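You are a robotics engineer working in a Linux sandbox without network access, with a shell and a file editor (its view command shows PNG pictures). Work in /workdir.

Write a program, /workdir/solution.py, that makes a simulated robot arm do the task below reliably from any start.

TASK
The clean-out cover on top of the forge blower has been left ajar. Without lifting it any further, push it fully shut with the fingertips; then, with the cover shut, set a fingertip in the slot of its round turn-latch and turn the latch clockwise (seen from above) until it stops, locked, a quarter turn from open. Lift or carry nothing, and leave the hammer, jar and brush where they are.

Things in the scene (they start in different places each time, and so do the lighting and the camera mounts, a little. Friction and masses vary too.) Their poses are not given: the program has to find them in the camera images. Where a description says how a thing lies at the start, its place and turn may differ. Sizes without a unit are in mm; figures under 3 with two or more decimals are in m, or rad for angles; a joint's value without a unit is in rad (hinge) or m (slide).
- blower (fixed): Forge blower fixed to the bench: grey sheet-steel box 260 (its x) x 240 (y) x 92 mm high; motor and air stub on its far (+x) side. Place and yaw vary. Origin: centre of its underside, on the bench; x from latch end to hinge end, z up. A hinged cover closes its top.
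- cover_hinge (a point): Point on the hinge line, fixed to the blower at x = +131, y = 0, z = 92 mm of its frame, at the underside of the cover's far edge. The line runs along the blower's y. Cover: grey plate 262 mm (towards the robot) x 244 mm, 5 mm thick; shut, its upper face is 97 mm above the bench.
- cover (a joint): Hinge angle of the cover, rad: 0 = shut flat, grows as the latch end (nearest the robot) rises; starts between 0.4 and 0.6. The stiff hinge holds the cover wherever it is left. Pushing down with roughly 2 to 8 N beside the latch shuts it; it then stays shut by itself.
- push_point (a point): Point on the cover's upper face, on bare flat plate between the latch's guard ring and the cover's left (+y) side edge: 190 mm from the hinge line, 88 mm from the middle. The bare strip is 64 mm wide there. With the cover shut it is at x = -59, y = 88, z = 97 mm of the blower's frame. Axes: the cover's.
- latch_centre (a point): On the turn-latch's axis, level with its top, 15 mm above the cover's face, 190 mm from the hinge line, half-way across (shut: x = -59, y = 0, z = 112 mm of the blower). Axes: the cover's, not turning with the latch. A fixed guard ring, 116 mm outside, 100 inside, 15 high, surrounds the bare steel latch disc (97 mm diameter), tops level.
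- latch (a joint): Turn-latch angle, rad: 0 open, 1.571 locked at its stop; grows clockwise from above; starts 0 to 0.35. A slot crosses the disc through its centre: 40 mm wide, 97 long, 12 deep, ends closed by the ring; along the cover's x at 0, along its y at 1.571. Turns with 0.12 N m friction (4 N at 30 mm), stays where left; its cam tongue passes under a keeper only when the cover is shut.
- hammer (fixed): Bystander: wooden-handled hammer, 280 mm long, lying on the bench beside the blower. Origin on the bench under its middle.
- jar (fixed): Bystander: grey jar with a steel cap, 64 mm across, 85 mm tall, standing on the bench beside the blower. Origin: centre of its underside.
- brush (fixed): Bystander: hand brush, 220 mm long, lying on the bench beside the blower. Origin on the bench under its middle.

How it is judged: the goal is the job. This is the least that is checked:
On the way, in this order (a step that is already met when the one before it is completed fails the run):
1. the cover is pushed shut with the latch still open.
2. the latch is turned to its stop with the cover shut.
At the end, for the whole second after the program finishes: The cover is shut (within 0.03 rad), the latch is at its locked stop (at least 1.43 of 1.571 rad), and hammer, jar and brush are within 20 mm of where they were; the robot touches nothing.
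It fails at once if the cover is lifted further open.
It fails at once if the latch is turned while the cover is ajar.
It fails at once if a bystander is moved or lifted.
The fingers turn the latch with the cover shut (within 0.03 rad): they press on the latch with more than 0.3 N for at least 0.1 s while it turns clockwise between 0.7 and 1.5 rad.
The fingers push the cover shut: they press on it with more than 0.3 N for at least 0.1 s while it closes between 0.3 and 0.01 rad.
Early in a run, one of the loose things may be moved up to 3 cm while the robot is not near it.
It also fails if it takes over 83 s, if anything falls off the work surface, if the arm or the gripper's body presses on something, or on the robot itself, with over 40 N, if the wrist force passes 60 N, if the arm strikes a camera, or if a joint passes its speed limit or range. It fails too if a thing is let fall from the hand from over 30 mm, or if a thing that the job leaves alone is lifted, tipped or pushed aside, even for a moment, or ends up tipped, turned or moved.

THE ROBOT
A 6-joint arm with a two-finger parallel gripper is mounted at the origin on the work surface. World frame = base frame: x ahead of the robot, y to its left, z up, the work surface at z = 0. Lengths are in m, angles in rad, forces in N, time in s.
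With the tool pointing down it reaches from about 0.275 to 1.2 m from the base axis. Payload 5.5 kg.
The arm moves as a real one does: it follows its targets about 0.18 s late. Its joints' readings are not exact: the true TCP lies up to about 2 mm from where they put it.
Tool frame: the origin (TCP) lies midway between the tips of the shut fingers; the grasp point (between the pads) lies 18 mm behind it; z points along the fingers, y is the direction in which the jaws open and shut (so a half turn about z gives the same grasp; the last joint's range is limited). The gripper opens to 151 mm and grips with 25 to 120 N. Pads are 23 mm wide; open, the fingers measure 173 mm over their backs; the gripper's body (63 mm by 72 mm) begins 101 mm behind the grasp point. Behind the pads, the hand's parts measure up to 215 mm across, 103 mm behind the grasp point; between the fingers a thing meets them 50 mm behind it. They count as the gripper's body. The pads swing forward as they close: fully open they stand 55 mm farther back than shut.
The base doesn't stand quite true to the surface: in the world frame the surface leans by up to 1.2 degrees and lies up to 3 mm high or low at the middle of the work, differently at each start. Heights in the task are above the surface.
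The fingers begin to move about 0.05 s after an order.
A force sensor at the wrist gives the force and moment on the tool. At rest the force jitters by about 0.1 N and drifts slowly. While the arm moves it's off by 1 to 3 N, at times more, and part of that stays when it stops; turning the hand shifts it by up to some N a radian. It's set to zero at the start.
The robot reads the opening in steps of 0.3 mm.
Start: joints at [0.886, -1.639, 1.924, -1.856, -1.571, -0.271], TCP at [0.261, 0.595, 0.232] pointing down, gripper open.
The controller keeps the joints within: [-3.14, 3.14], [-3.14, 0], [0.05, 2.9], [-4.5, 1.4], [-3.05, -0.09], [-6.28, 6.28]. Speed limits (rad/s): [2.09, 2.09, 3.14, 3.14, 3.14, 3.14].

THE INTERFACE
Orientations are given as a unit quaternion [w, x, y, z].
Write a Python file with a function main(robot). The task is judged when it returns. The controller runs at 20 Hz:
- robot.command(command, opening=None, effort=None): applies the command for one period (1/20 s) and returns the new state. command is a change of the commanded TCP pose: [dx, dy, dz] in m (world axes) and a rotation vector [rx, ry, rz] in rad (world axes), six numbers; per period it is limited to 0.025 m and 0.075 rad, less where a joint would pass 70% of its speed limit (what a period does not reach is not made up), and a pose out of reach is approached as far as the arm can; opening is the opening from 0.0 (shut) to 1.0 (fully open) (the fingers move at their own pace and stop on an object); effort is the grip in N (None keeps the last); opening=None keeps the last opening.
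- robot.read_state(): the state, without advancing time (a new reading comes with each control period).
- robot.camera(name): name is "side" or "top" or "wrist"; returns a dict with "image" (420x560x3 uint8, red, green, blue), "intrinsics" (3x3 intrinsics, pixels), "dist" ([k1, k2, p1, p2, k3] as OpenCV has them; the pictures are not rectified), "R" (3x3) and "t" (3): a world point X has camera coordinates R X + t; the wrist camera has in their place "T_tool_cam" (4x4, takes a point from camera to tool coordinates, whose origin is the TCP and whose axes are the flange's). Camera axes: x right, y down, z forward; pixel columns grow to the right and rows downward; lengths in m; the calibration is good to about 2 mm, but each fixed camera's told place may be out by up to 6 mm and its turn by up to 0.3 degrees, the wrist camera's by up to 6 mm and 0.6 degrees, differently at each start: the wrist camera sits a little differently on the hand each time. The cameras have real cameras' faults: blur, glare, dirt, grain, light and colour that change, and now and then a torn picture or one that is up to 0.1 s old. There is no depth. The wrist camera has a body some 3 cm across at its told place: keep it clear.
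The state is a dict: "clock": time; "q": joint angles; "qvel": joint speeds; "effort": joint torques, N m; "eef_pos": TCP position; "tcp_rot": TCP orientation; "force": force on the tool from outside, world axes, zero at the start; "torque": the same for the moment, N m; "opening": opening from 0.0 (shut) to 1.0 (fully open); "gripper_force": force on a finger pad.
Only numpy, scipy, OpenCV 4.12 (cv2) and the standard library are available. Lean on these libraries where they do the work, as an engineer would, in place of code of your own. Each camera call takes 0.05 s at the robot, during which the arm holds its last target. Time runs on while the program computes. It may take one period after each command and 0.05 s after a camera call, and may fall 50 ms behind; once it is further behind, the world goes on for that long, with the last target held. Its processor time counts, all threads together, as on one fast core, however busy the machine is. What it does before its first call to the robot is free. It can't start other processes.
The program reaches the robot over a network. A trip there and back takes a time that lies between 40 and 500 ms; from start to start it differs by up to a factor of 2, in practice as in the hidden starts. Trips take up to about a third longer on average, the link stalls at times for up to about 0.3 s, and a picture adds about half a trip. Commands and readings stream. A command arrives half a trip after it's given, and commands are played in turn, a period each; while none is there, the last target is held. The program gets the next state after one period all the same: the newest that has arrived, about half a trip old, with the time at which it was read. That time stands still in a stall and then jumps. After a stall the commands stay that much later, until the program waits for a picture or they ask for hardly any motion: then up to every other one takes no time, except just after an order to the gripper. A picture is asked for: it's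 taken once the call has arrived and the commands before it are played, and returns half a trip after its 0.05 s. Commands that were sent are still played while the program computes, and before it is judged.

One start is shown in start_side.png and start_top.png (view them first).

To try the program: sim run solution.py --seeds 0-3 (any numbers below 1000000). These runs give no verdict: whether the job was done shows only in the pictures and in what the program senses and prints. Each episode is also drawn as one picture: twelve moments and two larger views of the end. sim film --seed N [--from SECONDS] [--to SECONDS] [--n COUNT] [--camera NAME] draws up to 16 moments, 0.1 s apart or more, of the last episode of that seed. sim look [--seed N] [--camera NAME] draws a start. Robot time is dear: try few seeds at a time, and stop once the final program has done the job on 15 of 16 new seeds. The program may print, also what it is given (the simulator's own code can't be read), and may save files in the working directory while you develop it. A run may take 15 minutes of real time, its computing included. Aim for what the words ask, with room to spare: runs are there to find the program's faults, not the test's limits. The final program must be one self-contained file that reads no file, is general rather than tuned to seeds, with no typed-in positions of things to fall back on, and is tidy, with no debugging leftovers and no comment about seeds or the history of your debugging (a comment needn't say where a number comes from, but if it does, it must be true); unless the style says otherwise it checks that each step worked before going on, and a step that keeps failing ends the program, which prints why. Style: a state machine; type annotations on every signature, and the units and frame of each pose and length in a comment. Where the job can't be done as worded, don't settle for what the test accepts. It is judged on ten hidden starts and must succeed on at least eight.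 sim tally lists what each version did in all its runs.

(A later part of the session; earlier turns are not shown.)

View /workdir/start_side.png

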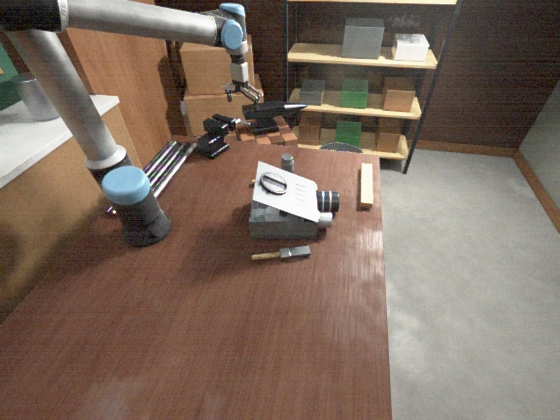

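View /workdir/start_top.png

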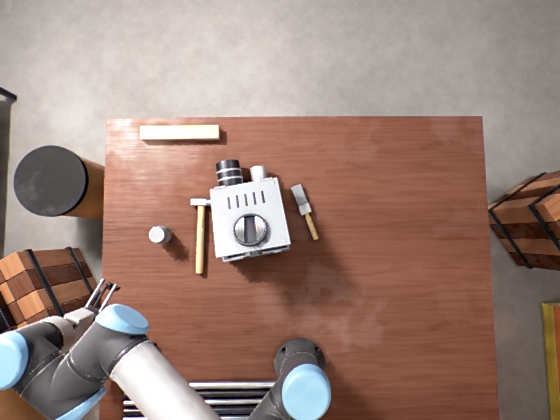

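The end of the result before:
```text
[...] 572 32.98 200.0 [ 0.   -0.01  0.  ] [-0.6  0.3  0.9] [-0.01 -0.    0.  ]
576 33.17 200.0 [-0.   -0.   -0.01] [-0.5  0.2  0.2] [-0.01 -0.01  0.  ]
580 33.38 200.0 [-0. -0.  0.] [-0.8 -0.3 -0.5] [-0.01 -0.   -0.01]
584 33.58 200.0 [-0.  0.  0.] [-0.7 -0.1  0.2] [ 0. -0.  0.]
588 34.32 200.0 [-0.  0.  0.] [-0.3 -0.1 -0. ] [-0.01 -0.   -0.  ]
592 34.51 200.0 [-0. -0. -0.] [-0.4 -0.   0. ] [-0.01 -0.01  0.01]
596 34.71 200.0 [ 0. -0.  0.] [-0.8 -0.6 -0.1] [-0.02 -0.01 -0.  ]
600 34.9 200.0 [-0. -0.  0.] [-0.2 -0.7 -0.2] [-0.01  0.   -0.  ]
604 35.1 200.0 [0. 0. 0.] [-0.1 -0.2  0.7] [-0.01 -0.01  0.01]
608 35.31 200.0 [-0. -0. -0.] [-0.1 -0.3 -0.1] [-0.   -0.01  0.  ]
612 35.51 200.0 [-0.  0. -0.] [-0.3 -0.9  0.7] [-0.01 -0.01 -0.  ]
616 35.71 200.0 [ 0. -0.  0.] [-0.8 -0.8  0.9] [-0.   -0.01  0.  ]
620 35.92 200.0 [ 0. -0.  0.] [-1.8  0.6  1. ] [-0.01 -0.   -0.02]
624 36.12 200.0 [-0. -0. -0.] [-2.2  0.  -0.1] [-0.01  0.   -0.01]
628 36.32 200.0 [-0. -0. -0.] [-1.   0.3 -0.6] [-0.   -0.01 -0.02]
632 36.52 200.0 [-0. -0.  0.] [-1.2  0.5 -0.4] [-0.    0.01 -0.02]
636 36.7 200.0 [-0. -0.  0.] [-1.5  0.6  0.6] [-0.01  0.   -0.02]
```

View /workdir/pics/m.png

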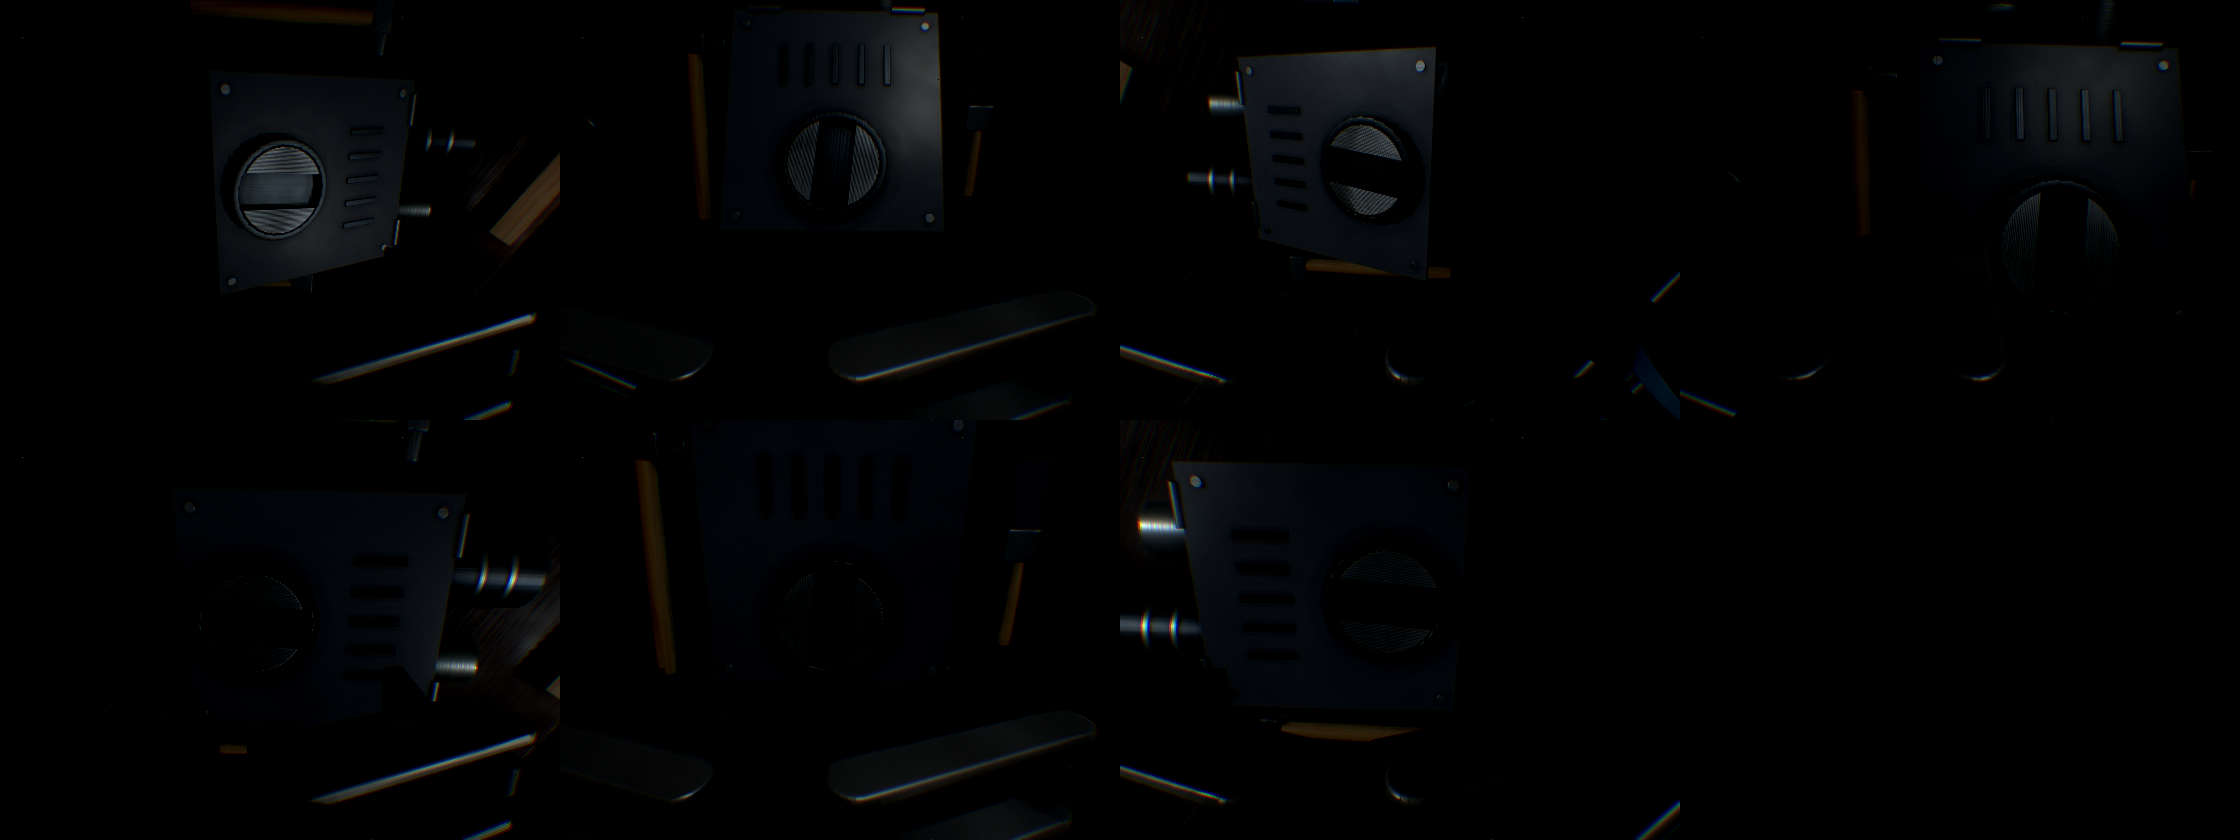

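```bash
cd /workdir; for s in 2 3 4 5 6 7 8 9 10 11 12 13; do sim look --seed $s --camera wrist; done >/dev/null; python3 - <<'E'
import pickle,glob,numpy as np,cv2
fs=sorted(glob.glob('pics/look_*.png'),key=lambda f:int(f[10:-4]))[-12:]
w=[cv2.resize(cv2.imread(f),None,fx=.75,fy=.75) for f in fs]
cv2.imwrite('pics/m2.png',np.vstack([np.hstack(w[i:i+4]) for i in (0,4,8)]))
d=pickle.load(open(sorted(glob.glob('/workdir/data/p2*'))[-1],'rb'))
w=[(255*(np.minimum(c['image'][...,::-1]/80,1))**.5).astype(np.uint8) for c in d['pics'] if c['name']=='wrist']
del w[3]
cv2.imwrite('/workdir/pics/m.png',np.vstack([np.hstack(w[:3]),np.hstack(w[3:])]))
E
```

View /workdir/pics/m.png

View /workdir/pics/m2.png

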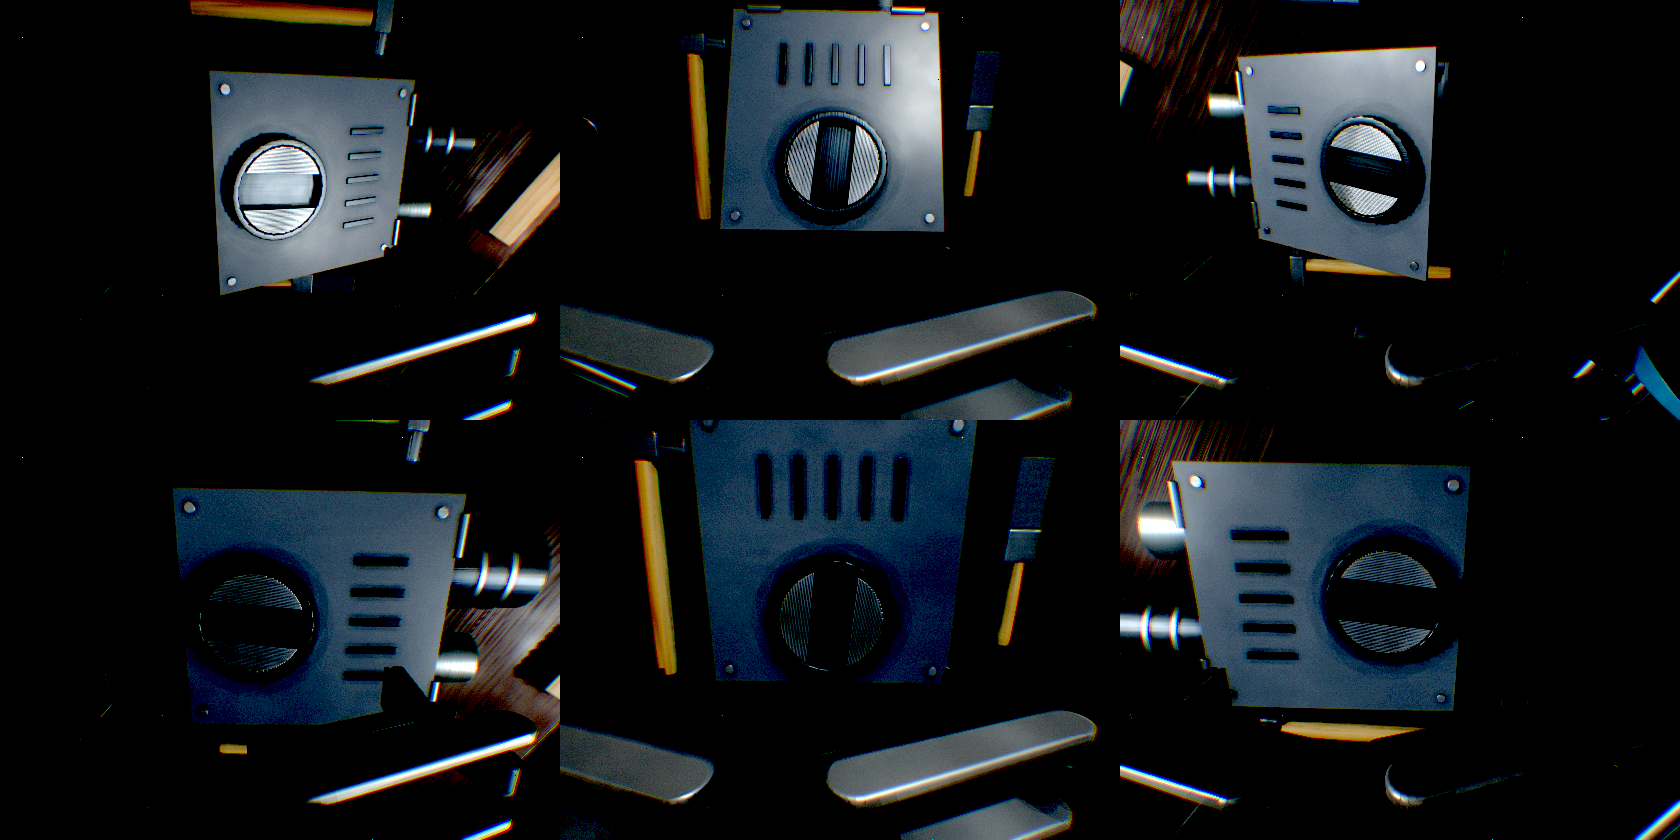

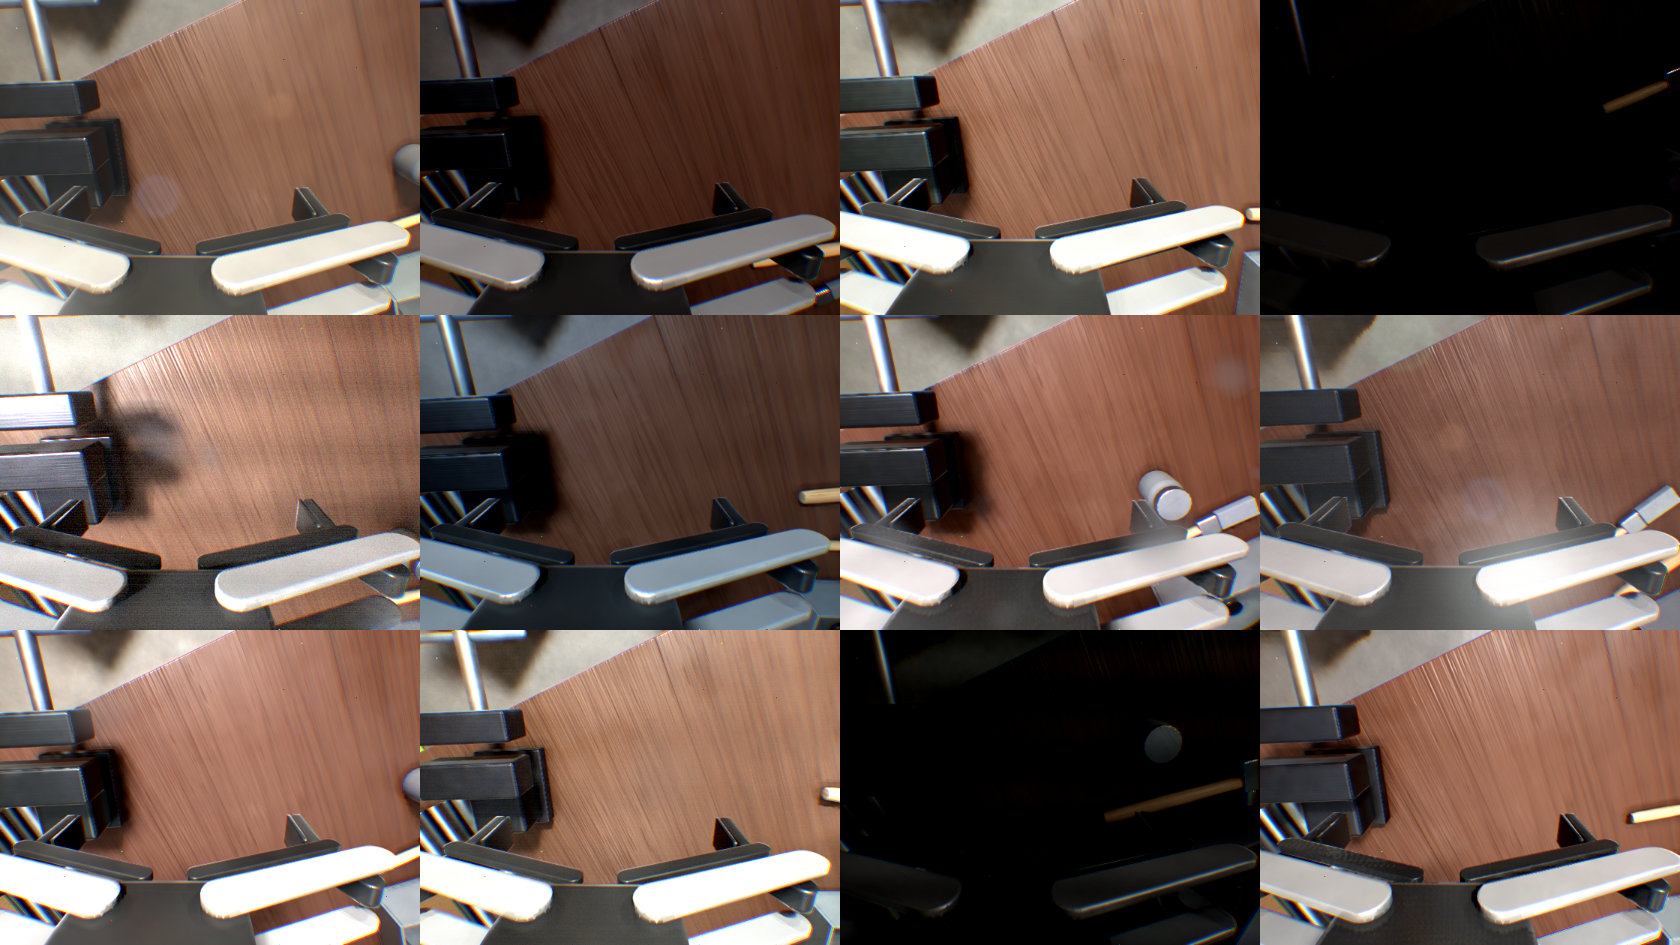

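```bash
cd /workdir; cat > solution.py <<'E'
"""Push the forge blower's cover shut, then lock its turn-latch with a fingertip.

The cover is found by fitting its edges in all three cameras at once, with the cameras' mounting
errors as further unknowns. The two hard stops (cover shut, latch locked) are found by touch.

Units: m, rad, N, s; px in pictures. Frames:
  world   the robot's base: x ahead, y left, z up.
  blower  centre of the box's underside: x from latch end to hinge end, z up.
  cover   on the hinge line at the plate's underside; the blower's axes when the cover is shut.
  tool    at the TCP, z along the fingers. It always points down; its yaw is the heading of its x.
"""
from collections import Counter
from dataclasses import dataclass
from enum import Enum, auto
from typing import Any, Callable

import cv2
import numpy as np
from scipy.ndimage import gaussian_filter1d
from scipy.optimize import least_squares
from scipy.spatial.transform import Rotation

Array = np.ndarray
Pose = tuple[Array, float]      # TCP position (m, world) and tool yaw (rad, world)
Path = Callable[[float], Pose]  # tool pose by distance travelled (m)

# The blower and the fingers.
HINGE = np.array([0.131, 0.0, 0.092])          # m, blower frame
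COVER_LENGTH, COVER_WIDTH = 0.262, 0.244       # m, along the cover's -x and its y
COVER_THICKNESS = 0.005                        # m, cover z
PUSH_POINT = np.array([-0.190, 0.088, 0.005])  # m, cover frame
LATCH_TOP = np.array([-0.190, 0.0, 0.020])     # m, cover frame
RING_RADIUS = 0.058                            # m, outside of the guard ring
SLOT_WIDTH = 0.040                             # m
MAX_AJAR = 0.6                                 # rad, the widest the cover starts
MAX_START_LATCH = 0.35                         # rad, the furthest turned the latch starts
LOCKED = np.pi / 2                             # rad, the latch's stop
TIP_HALF = np.array([0.0115, 0.011])           # m, half size of the shut fingertips, tool x and y

# Motion.
PERIOD = 0.05          # s
TRAVEL_SPEED = 0.30    # m/s, mean speed in free air
TURN_RATE = 0.95       # rad/s, mean rate of yaw in free air
SURVEY_HEIGHT = 0.33   # m, world z of the TCP: 80 mm above the cover at its widest
CHECK_HEIGHT = 0.24    # m, world z of the TCP for pictures of the shut cover
TURN_RADIUS = 0.027    # m, from the latch's axis to the TCP
TIP_DEPTH = 0.0085     # m, of the fingertip below the latch's top; the slot is 12 mm deep
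STOP_FORCE = 14.0      # N, more than the hinge or the latch takes to move
BUMP_FORCE = 6.0       # N, where nothing should be touched
LEAD_PER_NEWTON = 1.5e-5  # m/N, extra command lead for the arm's give under load

# Checks.
MIN_EDGE_SHARE = 0.45   # of the model's edge points that a picture must confirm
MIN_SLOT_CLARITY = 0.3  # below this the pictures do not show the slot
SHUT_TOLERANCE = 0.025  # rad
LOCK_TOLERANCE = 0.12   # rad
MAX_TRIES = 3
LAST_START = 74.0       # s, no step that touches the blower is begun after this time

# The unknowns of the fit: blower position (m, world), its yaw, pitch and roll (rad), the hinge
# angle before and after the push (rad), and each camera's mounting error (rotation vector in rad
# and shift in m, both in the camera's frame). SPREAD holds their prior standard deviations.
POSITION, ATTITUDE, AJAR, PUSHED = slice(0, 3), slice(3, 6), 6, 7
MOUNT = {"top": slice(8, 14), "side": slice(14, 20), "wrist": slice(20, 26)}
SPREAD = np.array([0.05, 0.05, 0.003, 0.2, 0.012, 0.012, 0.08, 0.08]
                  + 2 * ([0.003] * 3 + [0.0035] * 3) + [0.006] * 3 + [0.0035] * 3)


class StepFailed(Exception):
    """A step's check did not pass; the message says why."""


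# ---------------------------------------------------------------------------------------- vision

def rigid(rotation: Array, shift: Array) -> Array:
    """4x4 transform from a 3x3 rotation and a shift (m)."""
    transform = np.eye(4)
    transform[:3, :3], transform[:3, 3] = rotation, shift
    return transform


def apply(transform: Array, points: Array) -> Array:
    """Carry points (..., 3; m) through a 4x4 transform."""
    return points @ transform[:3, :3].T + transform[:3, 3]


def world_from_cover(params: Array, angle: float) -> Array:
    """Transform from the cover frame to the world frame at a hinge angle (rad)."""
    blower = rigid(Rotation.from_euler("ZYX", params[ATTITUDE]).as_matrix(), params[POSITION])
    return blower @ rigid(cv2.Rodrigues(np.array([0.0, angle, 0.0]))[0], HINGE)


def cover_edges(eye: Array) -> tuple[Array, Array]:
    """Points (m) and unit tangents, cover frame, of the plate's and the ring's outlines.

    eye is the camera's place (m, cover frame). Where it sees a side face of the plate, either rim
    of that face may show as the edge, so the points are put half-way between the two.
    """
    points, tangents = [], []
    middle = np.array([-COVER_LENGTH / 2, 0.0, COVER_THICKNESS])
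    for outward in np.array([[1.0, 0, 0], [-1.0, 0, 0], [0, 1.0, 0], [0, -1.0, 0]]):
        centre = middle + outward * [COVER_LENGTH / 2, COVER_WIDTH / 2, 0.0]
        if (eye - centre) @ outward > 0:
            centre[2] = COVER_THICKNESS / 2
        along = np.cross([0.0, 0.0, 1.0], outward)
        for offset in np.linspace(-0.108, 0.108, 14):
            points.append(centre + offset * along)
            tangents.append(along)
    for bearing in np.linspace(0, 2 * np.pi, 20, endpoint=False):
        outward = np.array([np.cos(bearing), np.sin(bearing), 0.0])
        point = LATCH_TOP + RING_RADIUS * outward
        if (eye - point) @ outward > 0:
            point[2] = COVER_THICKNESS
        points.append(point)
        tangents.append(np.cross([0.0, 0.0, 1.0], outward))
    return np.array(points), np.array(tangents)


@dataclass
class View:
    """An undistorted picture with its dark tones lifted, and where it was taken from."""
    camera: str
    image: Array              # float32, 0 to 255
    intrinsics: Array         # px
    camera_from_world: Array  # 4x4, m, as told
    free_rows: int            # px; the hand hides what is below this row
    stage: int                # AJAR or PUSHED: the hinge angle that this picture shows

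    def camera_from_cover(self, params: Array) -> Array:
        """Transform from the cover frame to the camera's, with the mounting error applied."""
        error = params[MOUNT[self.camera]]
        return (rigid(cv2.Rodrigues(error[:3])[0], error[3:]) @ self.camera_from_world
                @ world_from_cover(params, params[self.stage]))

    def pixels(self, points: Array) -> Array:
        """Pixel positions of points (m, camera frame)."""
        return points[..., :2] / points[..., 2:] * np.diag(self.intrinsics)[:2] + self.intrinsics[:2, 2]

    def project(self, params: Array, points: Array) -> Array:
        """Pixel positions of points (m, cover frame)."""
        return self.pixels(apply(self.camera_from_cover(params), points))

    def sample(self, pixels: Array) -> Array:
        """Colours at an array (..., 2) of pixel positions."""
        grid = pixels.reshape(len(pixels), -1, 2).astype(np.float32)
        colours = cv2.remap(self.image, grid, None, cv2.INTER_LINEAR, borderMode=cv2.BORDER_REPLICATE)
        return colours.reshape(*pixels.shape[:-1], 3)

    def outline(self, params: Array) -> tuple[Array, Array, Array]:
        """The model's edge points (m, cover frame), their pixels and their unit image normals."""
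        points, tangents = cover_edges(np.linalg.inv(self.camera_from_cover(params))[:3, 3])
        pixels = self.project(params, points)
        along = self.project(params, points + 1e-3 * tangents) - pixels
        normals = along[:, ::-1] * [1, -1] / np.linalg.norm(along, axis=1, keepdims=True)
        return points, pixels, normals


@dataclass
class EdgeMatch:
    """The image edges found for one view's model points."""
    points: Array   # m, cover frame
    pixels: Array   # px, where the edge was found
    normals: Array  # unit, image
    sought: int     # how many points were looked for

    def misfit(self, view: View, params: Array) -> Array:
        """Distances (px) from the projected points to their edges."""
        return np.sum((view.project(params, self.points) - self.pixels) * self.normals, axis=1)


def match_edges(view: View, params: Array, reach: int) -> EdgeMatch:
    """Slide the whole outline by up to reach (px) onto the picture, then find each point's edge."""
    window = 3  # px either way
    points, pixels, normals = view.outline(params)
    inside = np.all((pixels > 5) & (pixels < [view.image.shape[1] - 5, view.free_rows]), axis=1)
    points, pixels, normals = points[inside], pixels[inside], normals[inside]
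    if not len(points):
        return EdgeMatch(points, pixels, normals, 0)

    span = int(1.5 * reach) + window + 4
    across = np.arange(-span, span + 1)[:, None, None] * normals[:, None, None]
    along = np.arange(-3, 4)[:, None] * (normals[:, ::-1] * [1, -1])[:, None, None]
    profiles = view.sample(pixels[:, None, None] + across + along).mean(axis=2)
    strength = np.linalg.norm(gaussian_filter1d(profiles, 0.9, axis=1, order=1), axis=2)

    rows = np.arange(len(points))
    shifts = np.mgrid[-reach:reach + 1, -reach:reach + 1].reshape(2, -1).T
    offsets = np.rint(shifts @ normals.T).astype(int) + span
    centres = offsets[np.argmax((strength / (strength + 8.0))[rows, offsets].sum(axis=1))]
    near = centres[:, None] + np.arange(-window, window + 1)
    peak = near[rows, np.argmax(strength[rows[:, None], near], axis=1)]
    before, at, after = (strength[rows, peak + k] for k in (-1, 0, 1))
    found = (at > 2.0) & (at > before) & (at > after)
    distance = peak - span + 0.5 * (after - before) / np.maximum(2 * at - before - after, 1e-6)
    edges = pixels + distance[:, None] * normals
    return EdgeMatch(points[found], edges[found], normals[found], len(points))


def search_cover(view: View) -> Array:
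    """Rough parameters from one overhead view: the best edge score over the bench ahead."""
    smooth = cv2.GaussianBlur(view.image, (0, 0), 1.0)
    grad_x, grad_y = (cv2.Sobel(smooth, -1, *order, scale=1 / 8) for order in ((1, 0), (0, 1)))
    bins = 12
    maps = []
    for heading in np.arange(bins) * np.pi / bins:
        cos, sin = float(np.cos(heading)), float(np.sin(heading))
        edge = np.abs(grad_x * cos + grad_y * sin).max(2) - np.abs(grad_y * cos - grad_x * sin).max(2)
        edge = np.maximum(edge, 0)
        maps.append(cv2.GaussianBlur(cv2.dilate(edge / (edge + 5), np.ones((3, 3))), (0, 0), 1.0))
    maps = np.array(maps)
    corner = np.array(view.image.shape[1::-1]) - 1

    places = np.mgrid[0.35:0.9:0.012, -0.45:0.45:0.012, 0:1].reshape(3, -1).T  # m, world
    middle = places.mean(axis=0)
    moves = (places - middle) @ view.camera_from_world[:3, :3].T               # m, camera frame
    best_score, best = -1.0, np.zeros(len(SPREAD))
    for yaw in np.arange(-0.96, 0.97, 0.08):
        for angle in (0.45, 0.55):
            params = np.zeros(len(SPREAD))
            params[POSITION], params[ATTITUDE], params[AJAR] = middle, (yaw, 0, 0), angle
            points, _, normals = (part[::2] for part in view.outline(params))
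            layer = np.rint(np.arctan2(normals[:, 1], normals[:, 0]) * bins / np.pi).astype(int) % bins
            pixels = view.pixels(apply(view.camera_from_cover(params), points) + moves[:, None])
            pixels = np.clip(np.rint(pixels).astype(int), 0, corner)
            scores = maps[layer, pixels[..., 1], pixels[..., 0]].mean(axis=1)
            if scores.max() > best_score:
                params[POSITION] = places[scores.argmax()]
                best_score, best = scores.max(), params
    return best


class Scene:
    """The estimate of the blower's pose, refined over all the pictures taken."""

    def __init__(self, guess: Array) -> None:
        self.prior = guess
        self.params = guess.copy()
        self.covariance = np.diag(SPREAD ** 2)
        self.views: list[View] = []
        self.matches: list[EdgeMatch] = []

    @property
    def yaw(self) -> float:
        """The blower's yaw (rad, world)."""
        return float(self.params[ATTITUDE][0])

    def point(self, point: Array, angle: float = 0.0) -> Array:
        """World position (m) of a point (m, cover frame) at a hinge angle (rad)."""
        return apply(world_from_cover(self.params, angle), point)

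    def spread(self) -> Array:
        """Standard deviations (m) of the blower's position along the world's axes."""
        return np.sqrt(np.diag(self.covariance)[POSITION])

    def add(self, views: list[View]) -> list[View]:
        """Refit with new views, and keep and return those of them that confirm the fit."""
        old_views, old_matches, old_params = self.views, self.matches, self.params
        while views:
            self.views, self.params = old_views + views, old_params
            for coarse in (True, False):
                reaches = [(20 if view.camera == "wrist" else 6) if coarse else 1 for view in views]
                matches = [match_edges(view, self.params, reach) for view, reach in zip(views, reaches)]
                self.matches = old_matches + matches
                self._solve(tolerance=3.0 if coarse else 1.0)
            shares = [np.sum(np.abs(match.misfit(view, self.params)) < 1.5) / max(match.sought, 30)
                      for view, match in zip(views, matches)]
            if min(shares) >= MIN_EDGE_SHARE:
                return views
            views = [view for k, view in enumerate(views) if k != np.argmin(shares)]
        self.views, self.matches, self.params = old_views, old_matches, old_params
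        if old_views:
            self._solve(tolerance=1.0)
        return []

    def forget(self, stage: int) -> None:
        """Drop the views of a hinge angle that is about to change."""
        self.matches = [m for view, m in zip(self.views, self.matches) if view.stage != stage]
        self.views = [view for view in self.views if view.stage != stage]
        self.params[stage] = self.prior[stage]

    def _solve(self, tolerance: float) -> None:
        """Least squares with priors; misfits beyond the tolerance (px) count less and less."""
        noise = 2.0  # px; generous, since the points along one edge share their errors

        def residuals(scaled: Array) -> Array:
            params = self.prior + scaled * SPREAD
            misfit = np.concatenate([m.misfit(view, params) for view, m in zip(self.views, self.matches)])
            robust = np.sign(misfit) * tolerance * np.sqrt(np.log1p((misfit / tolerance) ** 2))
            return np.concatenate([robust / noise, scaled])

        fit = least_squares(residuals, (self.params - self.prior) / SPREAD, ftol=1e-3, max_nfev=12)
        self.params = self.prior + fit.x * SPREAD
        self.covariance = np.linalg.inv(fit.jac.T @ fit.jac) * np.outer(SPREAD, SPREAD)

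    def latch_angle(self, views: list[View]) -> float | None:
        """The latch angle (rad) at which the slot's walls show best, or None if they do not show."""
        angles = np.arange(-0.6, np.pi - 0.6, 0.02)
        along, across = np.meshgrid(np.linspace(-0.034, 0.034, 24), np.arange(-0.030, 0.0301, 0.001))
        walls = np.abs(np.abs(across[:, 0]) - SLOT_WIDTH / 2) < 0.0045  # m, in the latch's own axes
        cos, sin = np.cos(angles)[:, None, None], np.sin(angles)[:, None, None]
        points = LATCH_TOP + np.stack([along * cos + across * sin, across * cos - along * sin,
                                       np.zeros_like(along * cos)], axis=-1)
        score = np.zeros(len(angles))
        for view in views:
            grey = view.sample(view.project(self.params, points)).mean(axis=-1)
            slope = gaussian_filter1d(grey.mean(axis=2), 1.2, axis=1, order=1)
            score += np.sum(slope[:, walls] ** 2, axis=1) * (1.0 if view.camera == "wrist" else 0.5)
        best = np.argmax(gaussian_filter1d(score, 1.0))
        elsewhere = np.abs(np.sin(angles - angles[best])) > 0.35
        clarity = 1 - (score[elsewhere].max() + 2.0) / (score[best] + 2.0)
        return float(angles[best]) if clarity > MIN_SLOT_CLARITY else None


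# ---------------------------------------------------------------------------------------- motion

def tool_rotation(state: dict[str, Any]) -> Array:
    """The 3x3 rotation from tool axes to world axes."""
    return Rotation.from_quat(state["tcp_rot"], scalar_first=True).as_matrix()


class Arm:
    """Commands the downward-pointing tool by position and yaw, and takes pictures."""

    def __init__(self, robot: Any) -> None:
        self.robot = robot
        self.state = robot.read_state()
        self.position = np.array(self.state["eef_pos"])  # m, world: the commanded TCP
        self.yaw = 0.0                                   # rad, world: the commanded tool yaw
        self.yaw -= self._yaw_lag()
        self.opening = 1.0

    def _yaw_lag(self) -> float:
        """Commanded less measured tool yaw (rad)."""
        axis = tool_rotation(self.state)[:, 0]
        return float((self.yaw - np.arctan2(axis[1], axis[0]) + np.pi) % (2 * np.pi) - np.pi)

    def step(self, position: Array, yaw: float) -> None:
        """Command a nearby pose (m and rad, world) for one period."""
        self.state = self.robot.command([*(position - self.position), 0.0, 0.0, yaw - self.yaw], self.opening)
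        self.position, self.yaw = np.array(position), yaw

    def move(self, position: Array, yaw: float, speed: float = TRAVEL_SPEED) -> None:
        """Command a smooth straight move to a pose (m and rad, world) at a mean speed (m/s)."""
        start, start_yaw = self.position, self.yaw
        duration = max(np.linalg.norm(position - start) / speed, abs(yaw - start_yaw) / TURN_RATE)
        for share in np.linspace(0, 1, int(duration / PERIOD) + 7)[1:]:
            eased = share * share * (3 - 2 * share)
            self.step(start + eased * (position - start), start_yaw + eased * (yaw - start_yaw))

    def rise(self, height: float) -> None:
        """Go straight up to a height (m, world z), unless already above it."""
        if self.position[2] < height:
            self.move(np.array([*self.position[:2], height]), self.yaw)

    def settle(self) -> None:
        """Wait until the arm and the fingers have arrived where they were sent."""
        for _ in range(int(4.0 / PERIOD)):
            if (np.linalg.norm(self.position - self.state["eef_pos"]) < 5e-4 and abs(self._yaw_lag()) < 3e-3
                    and abs(self.state["opening"] - self.opening) < 0.02):
                return
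            self.step(self.position, self.yaw)
        self.position, self.yaw = np.array(self.state["eef_pos"]), self.yaw - self._yaw_lag()
        raise StepFailed("the arm or the fingers did not arrive where they were sent")

    def feel_along(self, path: Path, clear: float, end: float, speed: float, lead: float,
                   limit: float) -> float | None:
        """Follow a path until it is resisted by limit (N); return how far (m) that was, or None.

        The arm must be settled in free air at the path's start. Up to the distance clear (m) it
        runs at speed (m/s). From there to end (m) the command stays within lead (m) of the reported
        TCP, which bounds the force on a rigid stop however late the readings are.
        """
        free_force = np.array(self.state["force"])  # N, world
        distance = 0.0                              # m along the path, commanded
        for _ in range(int(25.0 / PERIOD)):
            heading = path(distance + 1e-4)[0] - path(distance)[0]
            heading /= np.linalg.norm(heading)
            resistance = float((free_force - self.state["force"]) @ heading)  # N
            lag = float((self.position - self.state["eef_pos"]) @ heading)    # m
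            if resistance > limit:
                return distance - lag
            if distance >= end and lag < lead:
                return None
            allowed = max(clear - distance, min(lead + LEAD_PER_NEWTON * max(resistance, 0.0) - lag, lead / 5))
            distance = min(distance + float(np.clip(allowed, 0.0, speed * PERIOD)), end)
            self.step(*path(distance))
        raise StepFailed("a guarded move made too little headway")

    def look(self, camera: str, stage: int) -> View:
        """Take a picture; for the wrist camera the arm must be settled."""
        shot = self.robot.camera(camera)
        self.state = self.robot.read_state()
        intrinsics = np.array(shot["intrinsics"])
        image = cv2.undistort(shot["image"], intrinsics, np.array(shot["dist"]))
        image = np.sqrt(255.0 * (image.astype(np.float32) + 2.0))
        if camera != "wrist":
            return View(camera, image, intrinsics, rigid(shot["R"], shot["t"]), len(image) - 5, stage)
        world_from_camera = rigid(tool_rotation(self.state), self.state["eef_pos"]) @ shot["T_tool_cam"]
        free_rows = 280 if self.opening else 225
        return View(camera, image, intrinsics, np.linalg.inv(world_from_camera), free_rows, stage)


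# --------------------------------------------------------------------------------- state machine

class State(Enum):
    LOCATE = auto()
    SURVEY = auto()
    PUSH_COVER = auto()
    CHECK_COVER = auto()
    ENTER_SLOT = auto()
    TURN_LATCH = auto()
    CHECK_LATCH = auto()
    DONE = auto()


def tip_play() -> float:
    """The angle (rad) by which the latch trails the fingertip whose outer corner drives it."""
    corner = TIP_HALF + [TURN_RADIUS, 0.0]  # m, from the latch's axis, tool x and y
    return float(np.arcsin(SLOT_WIDTH / 2 / np.linalg.norm(corner)) - np.arctan2(corner[1], corner[0]))


class Job:
    """Each state's handler returns the next state, or raises StepFailed."""

    def __init__(self, robot: Any) -> None:
        self.arm = Arm(robot)
        self.scene = Scene(np.zeros(len(SPREAD)))
        self.latch = MAX_START_LATCH / 2  # rad, the latch angle as last known
        self.shut_height = 0.0            # m, world z of the TCP on the shut cover's push point
        self.sidesteps = [0.0, 0.008, -0.008]  # m, across the slot: where to try to enter it
        # For each state: its handler, and the state to go on from if it fails.
        self.table: dict[State, tuple[Callable[[], State], State]] = {
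            State.LOCATE: (self.locate, State.LOCATE),
            State.SURVEY: (self.survey, State.SURVEY),
            State.PUSH_COVER: (self.push_cover, State.PUSH_COVER),
            State.CHECK_COVER: (self.check_cover, State.PUSH_COVER),
            State.ENTER_SLOT: (self.enter_slot, State.ENTER_SLOT),
            State.TURN_LATCH: (self.turn_latch, State.ENTER_SLOT),
            State.CHECK_LATCH: (self.check_latch, State.ENTER_SLOT),
        }

    def report(self, message: str) -> None:
        print(f"{self.arm.state['clock']:5.1f} s  {message}")

    def run(self) -> None:
        state = State.LOCATE
        failures: Counter[State] = Counter()
        while state is not State.DONE:
            if state in (State.PUSH_COVER, State.ENTER_SLOT) and self.arm.state["clock"] > LAST_START:
                self.report(f"GIVING UP: no time is left for {state.name}")
                return
            handler, retry = self.table[state]
            try:
                state = handler()
            except StepFailed as failure:
                self.report(f"{state.name} failed: {failure}")
                self.arm.rise(CHECK_HEIGHT)
                failures[state] += 1
                if failures[state] >= MAX_TRIES:
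                    self.report(f"GIVING UP: {state.name} failed {MAX_TRIES} times")
                    return
                state = retry
        self.report("DONE: the cover is shut and the latch is locked")

    def locate(self) -> State:
        """Find the blower in the fixed cameras."""
        top, side = self.arm.look("top", AJAR), self.arm.look("side", AJAR)
        self.scene = Scene(search_cover(top))
        if not any(view is top for view in self.scene.add([top, side])):
            raise StepFailed("the cover's outline was not found in the top camera")
        return State.SURVEY

    def survey(self) -> State:
        """Look from above at three tool yaws, which tells the wrist camera's error from the pose."""
        arm, scene = self.arm, self.scene
        middle = scene.point(np.array([-0.6 * COVER_LENGTH, 0.0, 0.0]))  # m, world
        arm.rise(SURVEY_HEIGHT)
        views = []
        for yaw in scene.yaw + np.array([np.pi / 2, 0.0, -np.pi / 2]):
            arm.move(np.array([*middle[:2], SURVEY_HEIGHT]), yaw)
            arm.settle()
            views.append(arm.look("wrist", AJAR))
        used = scene.add(views)
        if scene.spread().max() > 0.005:
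            raise StepFailed("the pictures do not fix the blower's place well enough")
        latch = scene.latch_angle(scene.views)
        if latch is not None:
            self.latch = float(np.clip(latch, 0.0, MAX_START_LATCH))
        self.report(f"blower at {np.round(scene.params[POSITION], 4)} m, yaw {scene.yaw:.3f}, cover "
                    f"{scene.params[AJAR]:.2f}, latch {self.latch:.2f} rad; {len(used)} of 3 wrist views used")
        return State.PUSH_COVER

    def push_cover(self) -> State:
        """Follow the push point's arc with the shut fingers, down to the hard stop."""
        arm, scene = self.arm, self.scene
        scene.forget(PUSHED)
        radius = -PUSH_POINT[0]                                 # m, from the hinge line
        start_angle = min(scene.params[AJAR], MAX_AJAR) + 0.15  # rad
        to_shut = start_angle * radius                          # m along the arc
        margin = 0.003 + 2.5 * scene.spread()[2]                # m, either side of the expected stop

        def arc(distance: float) -> Pose:
            return scene.point(PUSH_POINT, start_angle - distance / radius), scene.yaw

        arm.opening = 0.0
        start = arc(0.0)[0]  # m, world
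        arm.move(np.array([*start[:2], max(arm.position[2], start[2])]), scene.yaw)
        arm.move(*arc(0.0))
        arm.settle()
        stop = arm.feel_along(arc, to_shut - margin, to_shut + margin + 0.002, speed=0.04, lead=7e-4,
                              limit=STOP_FORCE)
        self.shut_height = float(arm.state["eef_pos"][2])
        arm.rise(arm.position[2] + 0.04)
        if stop is None:
            raise StepFailed("the cover met no stop")
        if stop < to_shut - margin:
            raise StepFailed(f"the cover stuck {1e3 * (to_shut - stop):.0f} mm short of shut")
        self.report(f"cover at its stop, {1e3 * (to_shut - stop):+.1f} mm from the expected height")
        return State.CHECK_COVER

    def look_at_latch(self, yaw: float) -> list[View]:
        """Wrist and side views of the shut cover, at a tool yaw (rad, world), the latch in sight."""
        setback = 0.05 * np.array([np.cos(yaw), np.sin(yaw)])  # m, world x and y
        self.arm.move(np.array([*(self.scene.point(LATCH_TOP)[:2] - setback), CHECK_HEIGHT]), yaw)
        self.arm.settle()
        return [self.arm.look("wrist", PUSHED), self.arm.look("side", PUSHED)]

    def check_cover(self) -> State:
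        """See that the cover stayed shut when the fingers left it."""
        used = self.scene.add(self.look_at_latch(self.scene.yaw))
        angle = self.scene.params[PUSHED]  # rad
        if not used:
            self.report("the pictures do not show the cover; it is shut by touch alone")
        elif angle > SHUT_TOLERANCE:
            raise StepFailed(f"the cover is still {angle:.3f} rad ajar")
        else:
            self.report(f"cover seen at {angle:+.3f} rad")
        return State.ENTER_SLOT

    def slot_pose(self, angle: float, depth: float) -> Pose:
        """The fingertip in the slot's near half at a latch angle (rad), depth (m) below its top."""
        along = np.array([np.cos(angle), -np.sin(angle), 0.0])  # cover frame
        sidestep = self.sidesteps[0] * np.array([0.0, 1.0, 0.0])  # m, cover frame
        position = self.scene.point(LATCH_TOP - TURN_RADIUS * along + sidestep)
        position[2] += self.shut_height - self.scene.point(PUSH_POINT)[2] - depth
        return position, self.scene.yaw - angle

    def enter_slot(self) -> State:
        """Lower the shut fingertips into the slot, feeling for the latch's top on the way."""
        arm = self.arm
        margin = 0.0025  # m, either side of the latch's top

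        def descent(distance: float) -> Pose:
            return self.slot_pose(self.latch, distance - margin)

        arm.move(*self.slot_pose(self.latch, -0.025))
        arm.move(*descent(0.0), speed=0.06)
        arm.settle()
        if arm.feel_along(descent, 0.0, 2 * margin, speed=0.01, lead=8e-4, limit=BUMP_FORCE) is not None:
            self.sidesteps.append(self.sidesteps.pop(0))
            raise StepFailed("the fingertip met the latch's top")
        arm.move(*self.slot_pose(self.latch, TIP_DEPTH), speed=0.02)
        arm.settle()
        self.report("fingertip in the slot")
        return State.TURN_LATCH

    def turn_latch(self) -> State:
        """Carry the fingertip clockwise round the latch's axis, to the hard stop."""
        arm, start_angle = self.arm, self.latch
        to_lock = (LOCKED + tip_play() - start_angle) * TURN_RADIUS  # m along the circle
        margin = 0.004 + 2.0 * self.scene.spread()[:2].max()         # m, either side of the expected stop

        def circle(distance: float) -> Pose:
            return self.slot_pose(start_angle + distance / TURN_RADIUS, TIP_DEPTH)

        stop = arm.feel_along(circle, to_lock - margin, to_lock + margin, speed=0.012, lead=8e-4,
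                              limit=STOP_FORCE)
        reached = to_lock + margin if stop is None else stop  # m along the circle
        arm.move(*circle(max(reached - 0.6 * tip_play() * TURN_RADIUS, 0.0)))
        arm.rise(arm.position[2] + 0.04)
        angle = LOCKED + (reached - to_lock) / TURN_RADIUS  # rad
        self.latch = float(np.clip(angle, start_angle, LOCKED))
        if stop is None:
            raise StepFailed("the latch met no stop")
        if stop < to_lock - margin:
            raise StepFailed(f"the latch stuck at about {angle:.2f} rad")
        self.report(f"latch at its stop, {angle:.2f} rad by the fingertip's place")
        return State.CHECK_LATCH

    def check_latch(self) -> State:
        """From clear of the blower, see that the slot lies across the cover."""
        angle = self.scene.latch_angle(self.look_at_latch(self.arm.yaw))
        if angle is None:
            self.report("the pictures do not show the slot; the latch is locked by touch alone")
        elif angle < LOCKED - LOCK_TOLERANCE:
            self.latch = max(angle, 0.0)
            raise StepFailed(f"the latch is seen at only {angle:.2f} rad")
        else:
            self.report(f"latch seen at {angle:.2f} rad")
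        return State.DONE


def main(robot: Any) -> None:
    Job(robot).run()
E
cat > dev/offline.py <<'E'
import sys,pickle,glob,time,numpy as np,cv2
sys.path.insert(0,'/workdir')
import solution as S
np.set_printoptions(precision=4,suppress=True,linewidth=160)
class Fake:
    def __init__(s,c):s.c=c
    def read_state(s):return s.c['state']
    def camera(s,n):return s.c
def view(c,stage):
    a=S.Arm(Fake(c));a.opening=round(c['state']['opening']);return a.look(c['name'],stage)
def draw(sc,v,lat=None):
    im=v.image[...,::-1].clip(0,255).astype(np.uint8);k=1 if v.camera=='wrist' else 3
    _,px,_=v.outline(sc.params);m=S.match_edges(v,sc.params,1)
    o=np.zeros(2,int) if k==1 else np.maximum(px.mean(0).astype(int)-[93,70],0)
    if k>1:im=cv2.resize(im[o[1]:o[1]+140,o[0]:o[0]+187],None,fx=3,fy=3,interpolation=cv2.INTER_CUBIC)[:420,:560].copy()
    f=lambda u:tuple(np.round((u-o+.5)*k-.5).astype(int).tolist())
    for u in px:cv2.circle(im,f(u),1,(0,255,0),-1)
    e=m.misfit(v,sc.params)
    for u,r in zip(m.pixels,e):
        if abs(r)>1.5:cv2.circle(im,f(u),1,(0,0,255),-1)
    l=sc.latch_angle([v]);sh=np.sum(abs(e)<1.5)/max(m.sought,30)
    cv2.putText(im,f'{sh:.2f} lat {l if l is None else round(l,2)}',(5,410),0,.8,(0,255,255),2)
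    return im
if __name__=='__main__':
    d=pickle.load(open(glob.glob('data/p2*')[0],'rb'));P=d['pics']
    V=[view(c,S.PUSHED if c['tag']=='shut' else S.AJAR) for c in P]
    t=time.time();sc=S.Scene(S.search_cover(V[0]));print(time.time()-t,sc.params[:8])
    for g in (V[:2],V[2:5],V[6:]):
        t=time.time();print(len(sc.add(g)),time.time()-t,sc.params[:8],sc.spread(),sc.point(S.PUSH_POINT),sc.point(S.LATCH_TOP))
    print(sc.params[8:].reshape(3,6));t=time.time();print(sc.latch_angle(sc.views),time.time()-t)
    w=[draw(sc,v) for v in V[:5]+V[6:]]
    cv2.imwrite('pics/m.png',np.vstack([np.hstack(w[i:i+3]) for i in (0,3,6)]))
E
python3 dev/offline.py
```

View /workdir/pics/m.png

```text
1.5004408359527588 [0.518 0.234 0.    0.56  0.    0.    0.55  0.   ]
2 0.14580821990966797 [ 0.5277  0.2375 -0.0006  0.539  -0.0009  0.0055  0.4485  0.    ] [0.0041 0.005  0.0027] [0.4321 0.2823 0.0968] [0.4773 0.2067 0.1113]
3 0.2941453456878662 [ 0.5311  0.2338 -0.0008  0.5427 -0.0006  0.0058  0.4511  0.    ] [0.0011 0.001  0.0022] [0.4354 0.2781 0.0967] [0.4809 0.2027 0.1112]
4 0.3361968994140625 [ 0.5308  0.234  -0.0007  0.5424 -0.0005  0.008   0.4519  0.0065] [0.0009 0.0007 0.0022] [0.4352 0.2783 0.097 ] [0.4807 0.2028 0.1113]
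[[-0.002  -0.003  -0.0002 -0.003   0.0025 -0.0017]
 [-0.0014 -0.0003  0.0002 -0.0003  0.0016  0.0003]
 [-0.001  -0.0023 -0.0001 -0.0035  0.0032  0.0023]]
0.10000000000000064 0.17954087257385254
```

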